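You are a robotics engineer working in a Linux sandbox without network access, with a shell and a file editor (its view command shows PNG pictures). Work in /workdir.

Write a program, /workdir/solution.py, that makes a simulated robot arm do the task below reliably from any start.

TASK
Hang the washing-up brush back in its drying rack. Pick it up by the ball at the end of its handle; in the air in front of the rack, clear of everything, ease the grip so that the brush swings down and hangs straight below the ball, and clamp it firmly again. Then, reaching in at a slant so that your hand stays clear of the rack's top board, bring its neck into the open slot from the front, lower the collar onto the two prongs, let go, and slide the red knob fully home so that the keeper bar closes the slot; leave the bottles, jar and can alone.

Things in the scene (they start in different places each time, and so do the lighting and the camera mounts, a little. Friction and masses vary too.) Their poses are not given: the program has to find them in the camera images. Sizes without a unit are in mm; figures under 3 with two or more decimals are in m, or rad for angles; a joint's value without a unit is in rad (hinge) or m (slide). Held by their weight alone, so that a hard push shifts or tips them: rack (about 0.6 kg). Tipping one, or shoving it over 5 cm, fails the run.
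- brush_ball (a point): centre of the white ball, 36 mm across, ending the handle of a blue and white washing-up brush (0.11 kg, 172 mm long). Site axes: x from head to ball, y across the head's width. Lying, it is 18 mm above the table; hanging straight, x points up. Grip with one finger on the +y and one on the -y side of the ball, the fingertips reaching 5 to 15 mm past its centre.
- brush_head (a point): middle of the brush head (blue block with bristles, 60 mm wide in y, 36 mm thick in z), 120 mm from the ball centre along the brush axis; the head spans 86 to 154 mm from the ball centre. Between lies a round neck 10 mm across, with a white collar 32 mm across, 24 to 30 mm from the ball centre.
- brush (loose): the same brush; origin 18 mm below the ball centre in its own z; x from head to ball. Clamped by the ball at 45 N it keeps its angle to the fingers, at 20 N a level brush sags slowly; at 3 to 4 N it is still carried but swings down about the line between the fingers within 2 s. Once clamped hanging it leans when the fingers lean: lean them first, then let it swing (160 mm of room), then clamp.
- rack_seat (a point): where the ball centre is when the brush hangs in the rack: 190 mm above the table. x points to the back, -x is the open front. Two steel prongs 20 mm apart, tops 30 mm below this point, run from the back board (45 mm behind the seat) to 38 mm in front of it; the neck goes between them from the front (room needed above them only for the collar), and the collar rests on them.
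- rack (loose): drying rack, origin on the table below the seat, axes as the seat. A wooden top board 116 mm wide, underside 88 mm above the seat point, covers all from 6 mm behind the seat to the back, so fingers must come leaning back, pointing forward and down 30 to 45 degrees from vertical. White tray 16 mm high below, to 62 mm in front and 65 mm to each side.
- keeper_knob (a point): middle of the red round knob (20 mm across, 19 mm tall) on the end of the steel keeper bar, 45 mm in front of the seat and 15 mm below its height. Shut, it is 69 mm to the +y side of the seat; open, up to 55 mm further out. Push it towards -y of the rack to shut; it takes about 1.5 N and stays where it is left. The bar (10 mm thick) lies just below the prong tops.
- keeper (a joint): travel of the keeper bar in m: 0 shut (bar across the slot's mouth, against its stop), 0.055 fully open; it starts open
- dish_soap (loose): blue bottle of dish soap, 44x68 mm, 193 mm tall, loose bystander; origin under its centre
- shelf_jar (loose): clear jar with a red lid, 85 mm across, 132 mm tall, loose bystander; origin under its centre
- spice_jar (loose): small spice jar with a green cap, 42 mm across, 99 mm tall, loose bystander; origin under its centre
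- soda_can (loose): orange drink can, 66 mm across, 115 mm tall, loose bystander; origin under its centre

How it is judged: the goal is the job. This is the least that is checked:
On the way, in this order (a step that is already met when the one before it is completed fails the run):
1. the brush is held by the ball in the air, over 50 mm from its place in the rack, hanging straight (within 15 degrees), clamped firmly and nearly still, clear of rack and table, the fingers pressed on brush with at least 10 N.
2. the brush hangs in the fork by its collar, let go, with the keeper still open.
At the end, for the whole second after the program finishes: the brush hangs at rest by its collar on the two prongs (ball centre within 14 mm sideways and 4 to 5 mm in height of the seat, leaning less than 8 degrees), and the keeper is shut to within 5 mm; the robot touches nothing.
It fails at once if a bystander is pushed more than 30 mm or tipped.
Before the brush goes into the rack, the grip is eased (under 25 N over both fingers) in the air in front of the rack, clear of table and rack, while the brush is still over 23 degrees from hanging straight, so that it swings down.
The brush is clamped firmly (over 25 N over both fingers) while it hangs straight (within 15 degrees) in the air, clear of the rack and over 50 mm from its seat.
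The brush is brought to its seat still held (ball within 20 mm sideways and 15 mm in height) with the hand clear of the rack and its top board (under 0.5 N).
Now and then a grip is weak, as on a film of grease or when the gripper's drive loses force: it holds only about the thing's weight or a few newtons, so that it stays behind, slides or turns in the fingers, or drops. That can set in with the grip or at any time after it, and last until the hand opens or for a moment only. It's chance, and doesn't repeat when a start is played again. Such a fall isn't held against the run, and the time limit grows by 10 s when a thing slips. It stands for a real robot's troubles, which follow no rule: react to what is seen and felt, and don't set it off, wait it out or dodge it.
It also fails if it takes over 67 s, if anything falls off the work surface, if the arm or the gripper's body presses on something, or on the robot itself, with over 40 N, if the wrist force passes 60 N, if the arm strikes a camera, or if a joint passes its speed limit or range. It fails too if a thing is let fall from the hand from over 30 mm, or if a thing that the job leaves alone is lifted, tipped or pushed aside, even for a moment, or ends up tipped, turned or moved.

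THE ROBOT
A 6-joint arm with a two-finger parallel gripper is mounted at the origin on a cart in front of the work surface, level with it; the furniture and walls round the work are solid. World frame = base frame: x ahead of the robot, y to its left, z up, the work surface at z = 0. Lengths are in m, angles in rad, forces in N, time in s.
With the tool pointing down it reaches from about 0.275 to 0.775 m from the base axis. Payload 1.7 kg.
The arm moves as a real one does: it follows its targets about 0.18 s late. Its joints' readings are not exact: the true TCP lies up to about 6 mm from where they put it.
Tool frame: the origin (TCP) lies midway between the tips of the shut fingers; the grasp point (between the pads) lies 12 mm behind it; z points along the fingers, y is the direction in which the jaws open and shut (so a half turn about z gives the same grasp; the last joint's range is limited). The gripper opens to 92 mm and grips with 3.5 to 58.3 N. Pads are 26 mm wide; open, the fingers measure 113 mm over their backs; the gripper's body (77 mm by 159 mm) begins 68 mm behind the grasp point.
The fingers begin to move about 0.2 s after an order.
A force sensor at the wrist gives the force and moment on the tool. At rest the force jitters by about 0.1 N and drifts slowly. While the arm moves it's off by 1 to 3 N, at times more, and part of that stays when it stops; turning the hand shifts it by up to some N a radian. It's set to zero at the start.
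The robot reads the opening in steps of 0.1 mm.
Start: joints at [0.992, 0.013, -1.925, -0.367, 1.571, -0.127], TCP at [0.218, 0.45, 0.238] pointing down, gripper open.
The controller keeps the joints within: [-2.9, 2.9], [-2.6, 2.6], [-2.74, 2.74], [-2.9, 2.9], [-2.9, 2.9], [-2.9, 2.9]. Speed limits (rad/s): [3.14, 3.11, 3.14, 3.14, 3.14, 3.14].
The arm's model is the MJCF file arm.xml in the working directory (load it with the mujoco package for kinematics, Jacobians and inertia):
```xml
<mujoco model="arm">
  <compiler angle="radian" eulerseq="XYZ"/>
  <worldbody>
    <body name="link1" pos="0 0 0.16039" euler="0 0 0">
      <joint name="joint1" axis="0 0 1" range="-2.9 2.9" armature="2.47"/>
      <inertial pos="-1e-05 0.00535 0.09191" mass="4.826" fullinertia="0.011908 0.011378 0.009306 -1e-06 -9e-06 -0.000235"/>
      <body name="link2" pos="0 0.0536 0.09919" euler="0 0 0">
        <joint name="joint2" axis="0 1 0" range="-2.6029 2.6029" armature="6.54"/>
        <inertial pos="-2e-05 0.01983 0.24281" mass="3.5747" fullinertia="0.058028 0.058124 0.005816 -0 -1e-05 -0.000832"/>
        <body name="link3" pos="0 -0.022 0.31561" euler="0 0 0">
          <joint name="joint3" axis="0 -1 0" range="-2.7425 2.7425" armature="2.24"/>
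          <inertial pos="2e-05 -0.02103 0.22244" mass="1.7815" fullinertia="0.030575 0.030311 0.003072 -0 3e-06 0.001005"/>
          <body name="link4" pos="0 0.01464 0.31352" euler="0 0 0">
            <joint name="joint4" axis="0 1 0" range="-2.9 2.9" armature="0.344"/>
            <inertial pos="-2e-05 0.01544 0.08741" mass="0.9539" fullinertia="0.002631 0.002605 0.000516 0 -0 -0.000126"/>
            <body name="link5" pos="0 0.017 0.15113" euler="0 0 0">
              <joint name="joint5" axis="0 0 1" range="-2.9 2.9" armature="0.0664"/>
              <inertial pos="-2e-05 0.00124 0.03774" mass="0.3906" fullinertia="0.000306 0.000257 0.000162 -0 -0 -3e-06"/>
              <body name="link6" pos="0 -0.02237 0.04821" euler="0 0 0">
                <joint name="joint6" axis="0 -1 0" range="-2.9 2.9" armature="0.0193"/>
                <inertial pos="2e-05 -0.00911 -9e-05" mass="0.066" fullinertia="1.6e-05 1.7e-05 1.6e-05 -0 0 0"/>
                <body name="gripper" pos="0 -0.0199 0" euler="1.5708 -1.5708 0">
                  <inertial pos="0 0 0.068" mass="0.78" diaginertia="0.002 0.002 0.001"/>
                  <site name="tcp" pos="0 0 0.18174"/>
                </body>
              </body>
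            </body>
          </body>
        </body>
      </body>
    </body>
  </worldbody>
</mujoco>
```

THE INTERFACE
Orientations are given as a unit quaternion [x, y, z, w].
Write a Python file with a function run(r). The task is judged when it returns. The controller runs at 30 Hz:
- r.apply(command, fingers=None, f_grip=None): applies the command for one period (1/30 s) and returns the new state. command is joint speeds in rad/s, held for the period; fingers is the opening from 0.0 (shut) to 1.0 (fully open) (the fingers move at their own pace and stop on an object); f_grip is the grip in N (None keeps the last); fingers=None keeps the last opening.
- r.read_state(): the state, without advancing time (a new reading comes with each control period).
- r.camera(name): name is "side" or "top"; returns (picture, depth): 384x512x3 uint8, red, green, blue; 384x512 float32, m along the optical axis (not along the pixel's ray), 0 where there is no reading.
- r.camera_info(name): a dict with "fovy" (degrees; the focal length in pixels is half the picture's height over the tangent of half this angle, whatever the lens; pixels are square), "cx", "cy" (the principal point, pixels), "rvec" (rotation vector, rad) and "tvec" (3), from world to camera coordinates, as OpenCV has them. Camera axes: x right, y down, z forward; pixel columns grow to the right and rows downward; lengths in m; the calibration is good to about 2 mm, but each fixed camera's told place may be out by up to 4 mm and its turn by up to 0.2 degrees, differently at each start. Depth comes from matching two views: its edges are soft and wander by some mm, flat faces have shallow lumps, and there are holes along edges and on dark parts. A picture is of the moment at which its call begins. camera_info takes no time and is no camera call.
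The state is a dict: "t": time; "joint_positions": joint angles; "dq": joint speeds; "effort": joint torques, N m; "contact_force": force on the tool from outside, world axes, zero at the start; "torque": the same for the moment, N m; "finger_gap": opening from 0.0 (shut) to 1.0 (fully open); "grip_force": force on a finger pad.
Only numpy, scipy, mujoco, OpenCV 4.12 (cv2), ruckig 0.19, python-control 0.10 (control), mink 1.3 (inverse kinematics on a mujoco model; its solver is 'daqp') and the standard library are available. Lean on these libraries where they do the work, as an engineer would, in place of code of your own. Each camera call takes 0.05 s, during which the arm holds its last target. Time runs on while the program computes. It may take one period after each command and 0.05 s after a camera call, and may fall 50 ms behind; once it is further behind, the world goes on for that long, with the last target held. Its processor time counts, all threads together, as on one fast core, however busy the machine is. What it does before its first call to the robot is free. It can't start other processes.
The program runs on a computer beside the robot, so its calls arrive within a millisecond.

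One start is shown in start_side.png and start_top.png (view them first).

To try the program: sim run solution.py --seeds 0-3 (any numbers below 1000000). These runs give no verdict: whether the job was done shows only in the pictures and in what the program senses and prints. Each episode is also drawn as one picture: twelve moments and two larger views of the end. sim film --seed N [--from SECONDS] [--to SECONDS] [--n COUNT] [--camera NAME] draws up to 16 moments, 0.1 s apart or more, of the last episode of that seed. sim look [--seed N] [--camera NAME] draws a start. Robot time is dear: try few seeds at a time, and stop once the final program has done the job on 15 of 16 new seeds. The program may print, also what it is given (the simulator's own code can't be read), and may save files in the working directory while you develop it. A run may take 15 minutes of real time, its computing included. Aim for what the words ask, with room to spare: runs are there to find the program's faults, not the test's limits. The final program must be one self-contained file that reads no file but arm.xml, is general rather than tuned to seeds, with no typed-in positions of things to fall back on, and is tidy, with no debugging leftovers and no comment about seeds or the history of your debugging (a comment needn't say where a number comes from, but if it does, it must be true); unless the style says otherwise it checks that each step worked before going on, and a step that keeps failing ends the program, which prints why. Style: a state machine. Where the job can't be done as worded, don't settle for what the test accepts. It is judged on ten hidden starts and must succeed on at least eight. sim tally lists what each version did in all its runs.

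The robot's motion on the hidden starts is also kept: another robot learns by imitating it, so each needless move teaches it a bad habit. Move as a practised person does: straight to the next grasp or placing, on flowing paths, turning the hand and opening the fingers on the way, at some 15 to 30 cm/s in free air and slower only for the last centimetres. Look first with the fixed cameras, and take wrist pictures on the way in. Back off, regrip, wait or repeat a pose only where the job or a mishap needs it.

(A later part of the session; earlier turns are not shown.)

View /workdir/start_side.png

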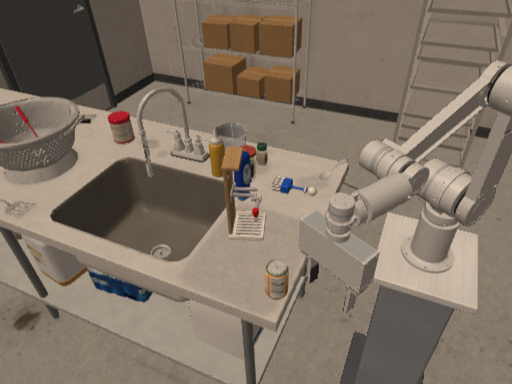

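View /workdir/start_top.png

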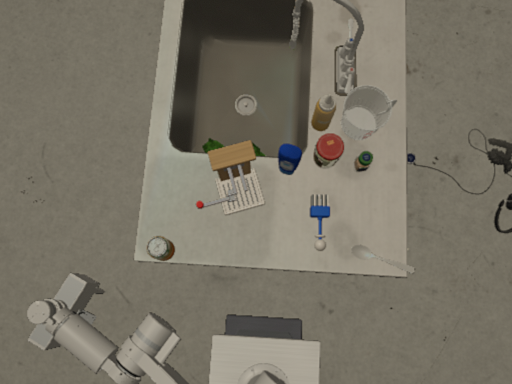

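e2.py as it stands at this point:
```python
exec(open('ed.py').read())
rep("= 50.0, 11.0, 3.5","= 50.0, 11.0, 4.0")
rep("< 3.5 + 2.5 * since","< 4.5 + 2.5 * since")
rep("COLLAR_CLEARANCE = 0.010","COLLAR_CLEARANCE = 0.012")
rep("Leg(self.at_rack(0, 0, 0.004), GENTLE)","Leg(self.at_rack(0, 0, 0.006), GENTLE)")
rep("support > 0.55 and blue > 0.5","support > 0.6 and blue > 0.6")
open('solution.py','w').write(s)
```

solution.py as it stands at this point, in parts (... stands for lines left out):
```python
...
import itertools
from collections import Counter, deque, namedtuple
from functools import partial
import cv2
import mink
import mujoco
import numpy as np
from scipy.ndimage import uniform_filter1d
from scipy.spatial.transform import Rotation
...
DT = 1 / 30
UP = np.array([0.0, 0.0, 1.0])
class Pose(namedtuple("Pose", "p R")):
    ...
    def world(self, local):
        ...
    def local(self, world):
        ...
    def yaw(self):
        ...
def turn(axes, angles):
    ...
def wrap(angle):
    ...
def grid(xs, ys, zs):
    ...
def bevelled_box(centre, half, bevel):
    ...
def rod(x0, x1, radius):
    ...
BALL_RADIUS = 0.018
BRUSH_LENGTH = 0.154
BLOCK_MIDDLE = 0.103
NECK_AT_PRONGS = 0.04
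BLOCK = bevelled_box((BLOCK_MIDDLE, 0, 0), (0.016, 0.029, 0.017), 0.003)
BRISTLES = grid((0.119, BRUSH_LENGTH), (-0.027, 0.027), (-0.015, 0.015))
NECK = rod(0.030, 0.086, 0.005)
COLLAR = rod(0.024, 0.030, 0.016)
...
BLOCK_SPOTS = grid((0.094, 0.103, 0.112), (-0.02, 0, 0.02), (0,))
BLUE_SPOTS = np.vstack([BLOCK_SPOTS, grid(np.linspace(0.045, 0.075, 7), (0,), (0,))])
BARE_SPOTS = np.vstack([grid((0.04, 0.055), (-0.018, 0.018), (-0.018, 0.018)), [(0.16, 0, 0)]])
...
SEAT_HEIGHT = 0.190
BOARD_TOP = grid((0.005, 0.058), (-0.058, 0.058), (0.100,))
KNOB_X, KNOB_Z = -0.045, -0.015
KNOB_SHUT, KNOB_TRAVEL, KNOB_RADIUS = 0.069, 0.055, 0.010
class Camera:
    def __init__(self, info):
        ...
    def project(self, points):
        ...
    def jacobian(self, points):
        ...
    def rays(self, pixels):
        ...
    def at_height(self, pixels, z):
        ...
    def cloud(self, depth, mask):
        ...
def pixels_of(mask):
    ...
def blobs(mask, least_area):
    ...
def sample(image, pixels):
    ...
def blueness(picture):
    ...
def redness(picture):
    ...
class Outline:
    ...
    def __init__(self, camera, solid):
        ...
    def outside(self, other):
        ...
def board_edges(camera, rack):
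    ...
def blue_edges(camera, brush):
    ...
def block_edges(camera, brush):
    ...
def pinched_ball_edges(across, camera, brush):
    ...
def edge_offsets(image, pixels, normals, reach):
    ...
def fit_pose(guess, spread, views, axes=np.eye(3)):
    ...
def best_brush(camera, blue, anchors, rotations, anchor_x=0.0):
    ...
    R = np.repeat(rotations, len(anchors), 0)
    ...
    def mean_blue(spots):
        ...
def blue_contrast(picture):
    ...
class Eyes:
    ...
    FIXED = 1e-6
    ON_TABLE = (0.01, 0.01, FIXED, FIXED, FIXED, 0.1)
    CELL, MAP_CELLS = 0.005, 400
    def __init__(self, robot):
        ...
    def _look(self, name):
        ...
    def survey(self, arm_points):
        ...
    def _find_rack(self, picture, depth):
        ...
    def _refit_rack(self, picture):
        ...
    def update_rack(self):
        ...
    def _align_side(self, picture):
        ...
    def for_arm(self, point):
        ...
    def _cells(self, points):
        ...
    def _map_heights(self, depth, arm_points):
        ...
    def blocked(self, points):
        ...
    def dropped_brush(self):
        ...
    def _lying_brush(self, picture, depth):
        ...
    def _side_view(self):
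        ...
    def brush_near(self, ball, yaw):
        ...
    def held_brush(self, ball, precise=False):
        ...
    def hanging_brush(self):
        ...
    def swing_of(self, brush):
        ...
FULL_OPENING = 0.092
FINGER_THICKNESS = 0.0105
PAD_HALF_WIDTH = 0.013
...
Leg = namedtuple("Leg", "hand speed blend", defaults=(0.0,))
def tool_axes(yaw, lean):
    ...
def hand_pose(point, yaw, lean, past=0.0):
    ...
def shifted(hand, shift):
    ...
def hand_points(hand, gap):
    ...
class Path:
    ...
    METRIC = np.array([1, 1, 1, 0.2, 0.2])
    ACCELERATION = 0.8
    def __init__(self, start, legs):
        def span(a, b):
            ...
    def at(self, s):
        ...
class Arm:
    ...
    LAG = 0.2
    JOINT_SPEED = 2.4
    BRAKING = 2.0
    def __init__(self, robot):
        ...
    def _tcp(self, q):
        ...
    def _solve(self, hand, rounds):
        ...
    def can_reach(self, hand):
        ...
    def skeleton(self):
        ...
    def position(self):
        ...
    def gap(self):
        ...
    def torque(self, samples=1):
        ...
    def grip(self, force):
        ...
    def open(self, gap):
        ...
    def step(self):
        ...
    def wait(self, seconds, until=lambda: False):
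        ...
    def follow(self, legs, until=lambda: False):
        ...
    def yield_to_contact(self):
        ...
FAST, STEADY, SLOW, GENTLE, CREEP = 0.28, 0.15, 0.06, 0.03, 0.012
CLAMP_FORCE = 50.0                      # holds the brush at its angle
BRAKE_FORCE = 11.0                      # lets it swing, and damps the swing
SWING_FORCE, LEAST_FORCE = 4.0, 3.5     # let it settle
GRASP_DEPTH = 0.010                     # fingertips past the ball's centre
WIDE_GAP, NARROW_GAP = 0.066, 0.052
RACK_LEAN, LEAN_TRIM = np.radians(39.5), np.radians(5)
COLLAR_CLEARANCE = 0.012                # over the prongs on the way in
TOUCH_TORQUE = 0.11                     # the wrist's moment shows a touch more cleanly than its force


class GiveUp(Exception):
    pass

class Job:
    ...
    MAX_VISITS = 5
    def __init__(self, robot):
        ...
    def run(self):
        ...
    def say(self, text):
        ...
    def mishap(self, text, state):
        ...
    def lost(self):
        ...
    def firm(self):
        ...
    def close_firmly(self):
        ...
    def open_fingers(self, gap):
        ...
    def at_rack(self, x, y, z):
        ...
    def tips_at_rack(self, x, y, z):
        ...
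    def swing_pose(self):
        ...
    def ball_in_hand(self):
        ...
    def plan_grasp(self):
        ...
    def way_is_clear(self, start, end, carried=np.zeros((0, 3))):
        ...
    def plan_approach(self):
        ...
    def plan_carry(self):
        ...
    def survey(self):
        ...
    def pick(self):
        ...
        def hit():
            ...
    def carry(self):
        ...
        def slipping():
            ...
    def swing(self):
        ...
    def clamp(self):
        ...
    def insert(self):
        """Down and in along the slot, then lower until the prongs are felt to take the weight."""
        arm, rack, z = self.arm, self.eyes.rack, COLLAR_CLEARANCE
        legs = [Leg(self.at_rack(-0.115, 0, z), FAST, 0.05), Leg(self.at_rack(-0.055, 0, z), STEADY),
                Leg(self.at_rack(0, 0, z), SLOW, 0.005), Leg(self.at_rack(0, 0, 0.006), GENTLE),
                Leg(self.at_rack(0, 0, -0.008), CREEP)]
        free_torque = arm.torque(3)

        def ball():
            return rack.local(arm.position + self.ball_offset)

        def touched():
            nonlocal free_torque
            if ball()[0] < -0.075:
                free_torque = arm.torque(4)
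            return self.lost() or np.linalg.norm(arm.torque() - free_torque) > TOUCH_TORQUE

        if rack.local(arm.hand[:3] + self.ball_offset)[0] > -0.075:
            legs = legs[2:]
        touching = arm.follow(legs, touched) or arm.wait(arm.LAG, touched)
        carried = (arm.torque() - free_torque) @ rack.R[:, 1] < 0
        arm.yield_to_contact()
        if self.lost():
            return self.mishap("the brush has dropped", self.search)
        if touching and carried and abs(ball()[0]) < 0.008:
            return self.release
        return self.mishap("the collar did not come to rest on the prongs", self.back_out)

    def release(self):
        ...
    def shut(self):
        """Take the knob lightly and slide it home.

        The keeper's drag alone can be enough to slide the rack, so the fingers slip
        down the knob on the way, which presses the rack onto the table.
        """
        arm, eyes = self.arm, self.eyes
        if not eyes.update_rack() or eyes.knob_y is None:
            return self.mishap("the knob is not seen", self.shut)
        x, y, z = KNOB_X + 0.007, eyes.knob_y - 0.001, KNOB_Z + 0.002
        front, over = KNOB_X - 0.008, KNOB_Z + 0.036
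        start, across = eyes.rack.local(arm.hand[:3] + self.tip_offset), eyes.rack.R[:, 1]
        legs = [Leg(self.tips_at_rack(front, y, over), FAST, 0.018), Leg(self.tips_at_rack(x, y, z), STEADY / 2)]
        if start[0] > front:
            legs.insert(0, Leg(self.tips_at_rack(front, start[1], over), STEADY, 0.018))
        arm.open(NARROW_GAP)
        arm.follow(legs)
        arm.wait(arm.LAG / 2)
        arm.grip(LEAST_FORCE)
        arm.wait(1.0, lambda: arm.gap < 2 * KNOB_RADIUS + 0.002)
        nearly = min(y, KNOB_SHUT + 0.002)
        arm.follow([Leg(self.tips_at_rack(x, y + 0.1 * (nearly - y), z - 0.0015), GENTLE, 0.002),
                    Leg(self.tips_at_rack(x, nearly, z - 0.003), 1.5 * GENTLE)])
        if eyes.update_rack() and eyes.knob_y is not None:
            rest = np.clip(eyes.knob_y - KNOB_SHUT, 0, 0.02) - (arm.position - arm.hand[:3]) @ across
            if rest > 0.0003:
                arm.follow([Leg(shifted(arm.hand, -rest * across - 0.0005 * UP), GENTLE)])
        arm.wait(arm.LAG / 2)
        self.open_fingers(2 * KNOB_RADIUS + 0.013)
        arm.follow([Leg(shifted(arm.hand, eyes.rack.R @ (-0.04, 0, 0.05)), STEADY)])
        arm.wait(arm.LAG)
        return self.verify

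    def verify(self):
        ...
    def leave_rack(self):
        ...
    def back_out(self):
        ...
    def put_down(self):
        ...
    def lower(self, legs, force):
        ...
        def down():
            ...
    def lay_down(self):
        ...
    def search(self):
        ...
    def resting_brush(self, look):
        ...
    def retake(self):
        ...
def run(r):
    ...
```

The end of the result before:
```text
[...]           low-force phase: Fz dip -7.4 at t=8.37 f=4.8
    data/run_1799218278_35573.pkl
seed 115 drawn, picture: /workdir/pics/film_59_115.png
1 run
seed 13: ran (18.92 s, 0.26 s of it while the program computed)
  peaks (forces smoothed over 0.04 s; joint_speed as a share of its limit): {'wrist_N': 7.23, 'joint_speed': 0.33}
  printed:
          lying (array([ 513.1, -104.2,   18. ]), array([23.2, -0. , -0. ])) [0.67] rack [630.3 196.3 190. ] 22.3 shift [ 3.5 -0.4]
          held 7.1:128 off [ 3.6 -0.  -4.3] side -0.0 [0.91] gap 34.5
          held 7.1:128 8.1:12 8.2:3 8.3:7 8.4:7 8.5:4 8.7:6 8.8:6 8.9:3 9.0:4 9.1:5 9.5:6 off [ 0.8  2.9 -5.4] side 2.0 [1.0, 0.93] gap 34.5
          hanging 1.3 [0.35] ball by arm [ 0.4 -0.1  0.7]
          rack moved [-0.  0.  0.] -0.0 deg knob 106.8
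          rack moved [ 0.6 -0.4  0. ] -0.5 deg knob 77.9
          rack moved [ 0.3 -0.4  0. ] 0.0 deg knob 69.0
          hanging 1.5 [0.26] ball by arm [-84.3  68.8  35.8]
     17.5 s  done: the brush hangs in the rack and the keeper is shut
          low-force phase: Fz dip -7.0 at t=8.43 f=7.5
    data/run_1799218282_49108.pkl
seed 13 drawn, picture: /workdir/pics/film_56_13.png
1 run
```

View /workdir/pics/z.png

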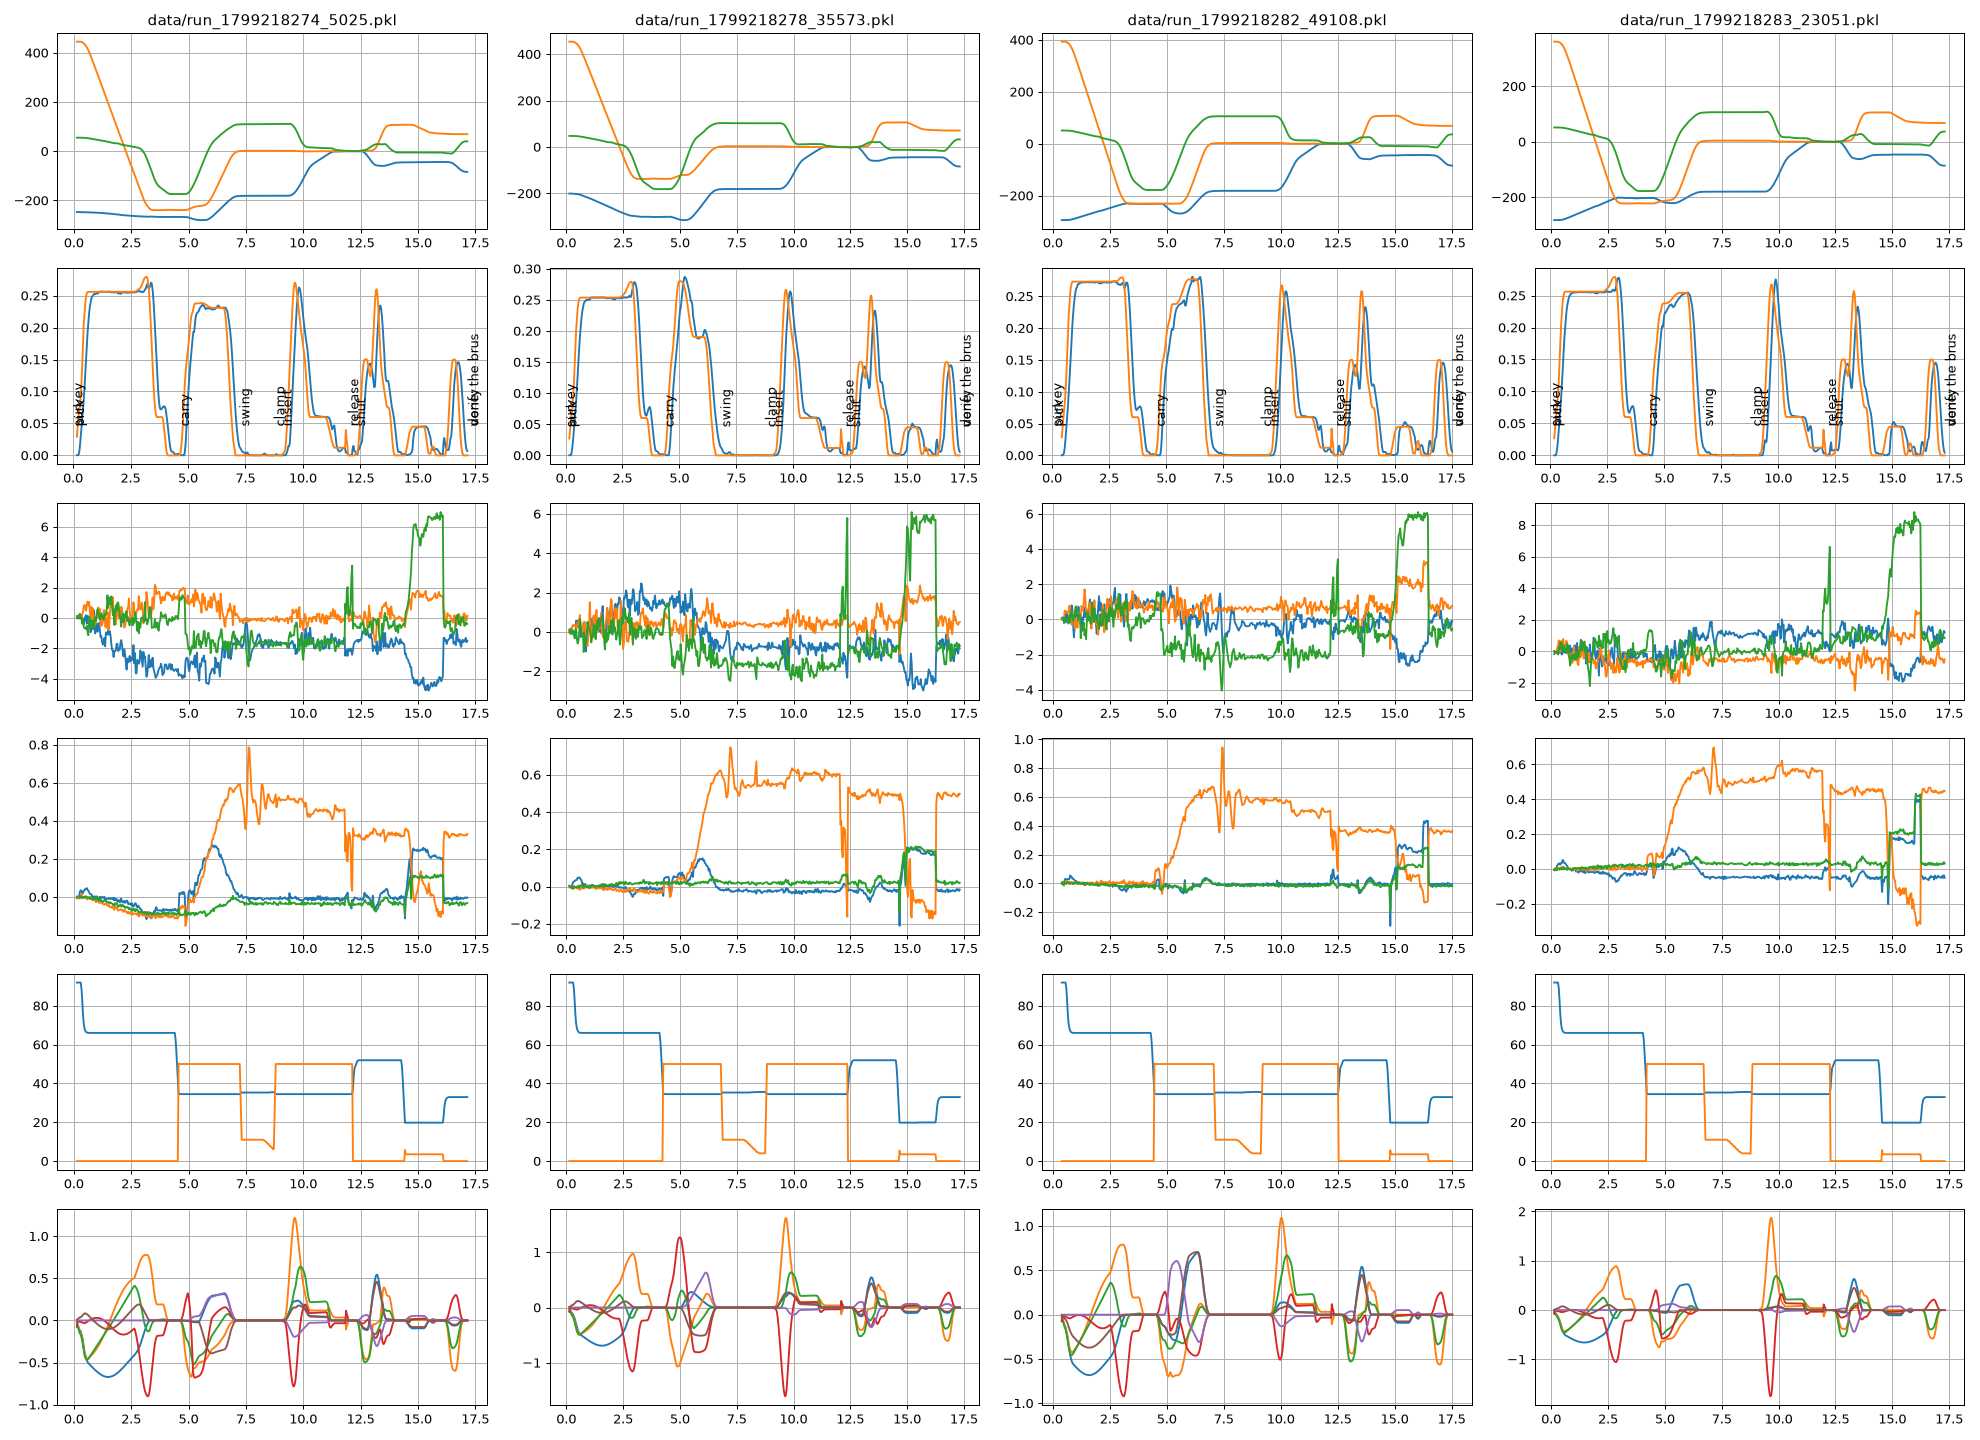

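```bash
cd /workdir; cat > e9.py <<'E'
exec(open('ed.py').read())
rep('''            rest = np.clip(eyes.knob_y - KNOB_SHUT, 0, 0.02) - (arm.position - arm.hand[:3]) @ across
            if rest > 0.0003:
                arm.follow([Leg(shifted(arm.hand, -rest * across - 0.0005 * UP), GENTLE)])
''','''            rest = np.clip(eyes.knob_y - KNOB_SHUT, 0, 0.02) - (arm.position - arm.hand[:3]) @ across
            arm.follow([Leg(shifted(arm.hand, -max(rest + 0.001, 0) * across - 0.0005 * UP), GENTLE)])
''')
rep("COLLAR_CLEARANCE = 0.012","COLLAR_CLEARANCE = 0.010")
rep("Leg(self.at_rack(0, 0, 0.006), GENTLE)","Leg(self.at_rack(0, 0, 0.004), GENTLE)")
rep("Leg(self.at_rack(0, 0, -0.008), CREEP)","Leg(self.at_rack(0, 0, -0.009), CREEP)")
open('solution.py','w').write(s)
E
python e9.py
i=0; for c in "21:'swing',0.15,'drop',0.35" "22:'carry',1.0,'weak'" "23:'insert',0.6,'drop',0.35" "24:'carry',1.6,'drop',0.35"; do i=$((i+1)); (cat solution.py devtail.py inj.py; echo "WEAK=mk(${c#*:})") > dev$i.py; sim run dev$i.py --seeds ${c%%:*} > out$i.txt 2>&1 & done; wait; cat out[1-4].txt | grep -v " s  [a-z]*$" | cut -c1-200
```

```text
seed 21: ran (13.09 s, 0.16 s of it while the program computed)
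  peaks (forces smoothed over 0.04 s; joint_speed as a share of its limit): {'wrist_N': 2.21, 'joint_speed': 0.27}
  printed:
          lying (array([ 512.5, -124.3,   18. ]), array([25.6, -0. , -0. ])) [0.66] rack [624.3 170.9 190. ] 19.3 shift [ 2.8 -0.3]
          held 6.9:129 off [ 4.6 -0.  -5.7] side 0.8 [0.97] gap 34.5
          INJECT drop at 7.1 [-175.3   -1.2  102.8]
      7.8 s  the clamp does not hold
      7.8 s  put_down
          lying None [1.0] rack [624.3 170.9 190. ] 19.3 shift [ 2.8 -0.3]
          lying None [1.0] rack [624.3 170.9 190. ] 19.3 shift [ 2.8 -0.3]
          lying None [1.0] rack [624.2 171.  190. ] 19.3 shift [ 2.8 -0.3]
     11.7 s  giving up: the brush is nowhere to be seen
    data/run_1799218339_6761.pkl
seed 21 drawn, picture: /workdir/pics/film_60_21.png
1 run
seed 22: ran (32.33 s, 0.08 s of it while the program computed)
  peaks (forces smoothed over 0.04 s; joint_speed as a share of its limit): {'wrist_N': 8.36, 'joint_speed': 0.55}
  printed:
          lying (array([507.7, -81.6,  18. ]), array([-25.7,  -0. ,  -0. ])) [0.55] rack [597.9 118.4 190. ] 29.1 shift [-0.1 -0.5]
      5.0 s  the brush slips in the fingers
      5.0 s  put_down
          INJECT weak at 5.5 [-186.9 -117.2 -163.6]
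          near None [0.53]
          lying None [0.4] rack [597.9 118.4 190. ] 29.1 shift [-0.1 -0.5]
          lying (array([492.2, -76.1,  18. ]), array([-24.5,  -0. ,  -0. ])) [0.62] rack [597.9 118.4 190. ] 29.1 shift [-0.1 -0.5]
          lying (array([492.2, -76.1,  18. ]), array([-24.5,  -0. ,  -0. ])) [0.62] rack [597.9 118.5 190. ] 29.1 shift [-0.1 -0.5]
     15.1 s  the brush slips in the fingers
     15.1 s  put_down
          near None [0.67]
          lying (array([477.2, -69.5,  18. ]), array([-23.8,  -0. ,   0. ])) [0.23] rack [597.8 118.4 190. ] 29.1 shift [-0.1 -0.5]
          lying (array([477.2, -69.5,  18. ]), array([-23.9,  -0. ,   0. ])) [0.23] rack [597.8 118.5 190. ] 29.1 shift [-0.1 -0.5]
          held 20.8:128 off [-2.1 -0.  -5.3] side 0.7 [0.89] gap 34.5
          held 20.8:128 21.8:-6 21.9:-5 22.0:-6 22.1:-5 22.5:-6 off [-3.2  0.4 -4.9] side 3.8 [0.95, 1.0] gap 34.5
          hanging 1.9 [0.38] ball by arm [ 0.3 -0.2 -4. ]
          rack moved [-0.  0.  0.] -0.0 deg knob 112.9
          rack moved [ 0.3 -0.1  0. ] -0.6 deg knob 76.6
          rack moved [-0. -0.  0.] -0.1 deg knob 69.4
          hanging 0.3 [0.38] ball by arm [-85.9  69.2  35.2]
     30.9 s  done: the brush hangs in the rack and the keeper is shut
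          low-force phase: Fz dip -6.1 at t=21.98 f=8.9
    data/run_1799218377_22366.pkl
seed 22 drawn, picture: /workdir/pics/film_61_22.png
1 run
seed 23: ran (33.33 s, 0.1 s of it while the program computed)
  peaks (forces smoothed over 0.04 s; joint_speed as a share of its limit): {'wrist_N': 8.3, 'joint_speed': 0.52}
  printed:
          lying (array([ 497.5, -159. ,   18. ]), array([11.9, -0. , -0. ])) [0.66] rack [616.2 167.2 190. ] 19.5 shift [0.2 1.8]
          held 7.1:128 off [ 0.4 -0.   3.2] side -0.2 [1.0] gap 34.5
          held 7.1:128 8.2:-17 8.3:-18 8.4:-17 8.5:-17 8.6:-16 8.7:-15 8.8:-11 9.0:-6 9.1:-5 9.2:-8 9.3:-6 9.7:-7 off [0.3 0.5 0.3] side -0.8 [1.0, 0.93] gap 34.5
          INJECT drop at 10.3 [-154.3    1.1   82.5]
     11.0 s  the brush has dropped
          hanging None [0.31] ball by arm [-179.8    1.6  111.7]
          lying (array([524. , -93.1,  28. ]), array([97.7, -0. , 90. ])) [1.0] rack [616.2 167.2 190. ] 19.5 shift [0.2 1.8]
          lying (array([524. , -93.1,  28. ]), array([97.7, -0. , 90. ])) [1.0] rack [616.3 167.2 190. ] 19.5 shift [0.2 1.8]
          held 7.1:128 8.2:-17 8.3:-18 8.4:-17 8.5:-17 8.6:-16 8.7:-15 8.8:-11 9.0:-6 9.1:-5 9.2:-8 9.3:-6 9.7:-7 21.4:-49 22.4:-17 22.5:-17 22.6:-17 22.7:-17 22.8:-16 22.9:-14 23.1:-10 23.2:-6 23.3:-
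          hanging 1.3 [0.28] ball by arm [ 0.2 -0.1  2.1]
          rack moved [-0.  0.  0.] 0.0 deg knob 115.3
          rack moved [ 0.4 -0.2  0. ] -0.5 deg knob 75.5
          rack moved [-0.  0.  0.] -0.0 deg knob 68.7
          hanging 0.0 [0.33] ball by arm [-87.2  68.8  43.7]
     31.9 s  done: the brush hangs in the rack and the keeper is shut
          low-force phase: Fz dip -3.1 at t=8.27 f=10.2
    data/run_1799218380_-7644.pkl
seed 23 drawn, picture: /workdir/pics/film_62_23.png
1 run
seed 24: ran (25.17 s, 0.09 s of it while the program computed)
  peaks (forces smoothed over 0.04 s; joint_speed as a share of its limit): {'wrist_N': 8.13, 'joint_speed': 0.41}
  printed:
          lying (array([473.6, -70.2,  18. ]), array([13.8, -0. , -0. ])) [0.67] rack [594.7 148.6 190. ] 26.7 shift [ 0.  -1.9]
          INJECT drop at 5.8 [-197.8  -64.5   64.1]
      6.3 s  the brush slips in the fingers
      6.3 s  put_down
          lying (array([437.9, -60.6,  18. ]), array([20.8,  0. ,  0. ])) [0.66] rack [594.8 148.9 190. ] 26.5 shift [ 0.  -1.9]
          lying (array([438. , -60.7,  18. ]), array([20.9,  0. ,  0. ])) [0.66] rack [594.8 148.9 190. ] 26.5 shift [ 0.  -1.9]
          held 13.7:129 off [-0.1 -0.  -6.8] side -0.3 [0.98] gap 34.5
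          held 13.7:129 14.7:3 14.8:7 14.9:4 15.1:5 15.2:5 15.5:5 off [-1.6  7.2 -3.2] side 2.0 [1.0, 1.0] gap 34.5
          hanging 0.4 [0.5] ball by arm [ 0.5 -0.2 -0.5]
          rack moved [-0.  0.  0.] -0.0 deg knob 114.9
          rack moved [0.5 0.  0. ] -0.7 deg knob 78.0
          rack moved [0. 0. 0.] -0.0 deg knob 69.5
          hanging -0.2 [0.37] ball by arm [-84.4  67.4  38.3]
     23.8 s  done: the brush hangs in the rack and the keeper is shut
          low-force phase: Fz dip -7.8 at t=15.06 f=7.5
    data/run_1799218357_43789.pkl
seed 24 drawn, picture: /workdir/pics/film_63_24.png
1 run
```

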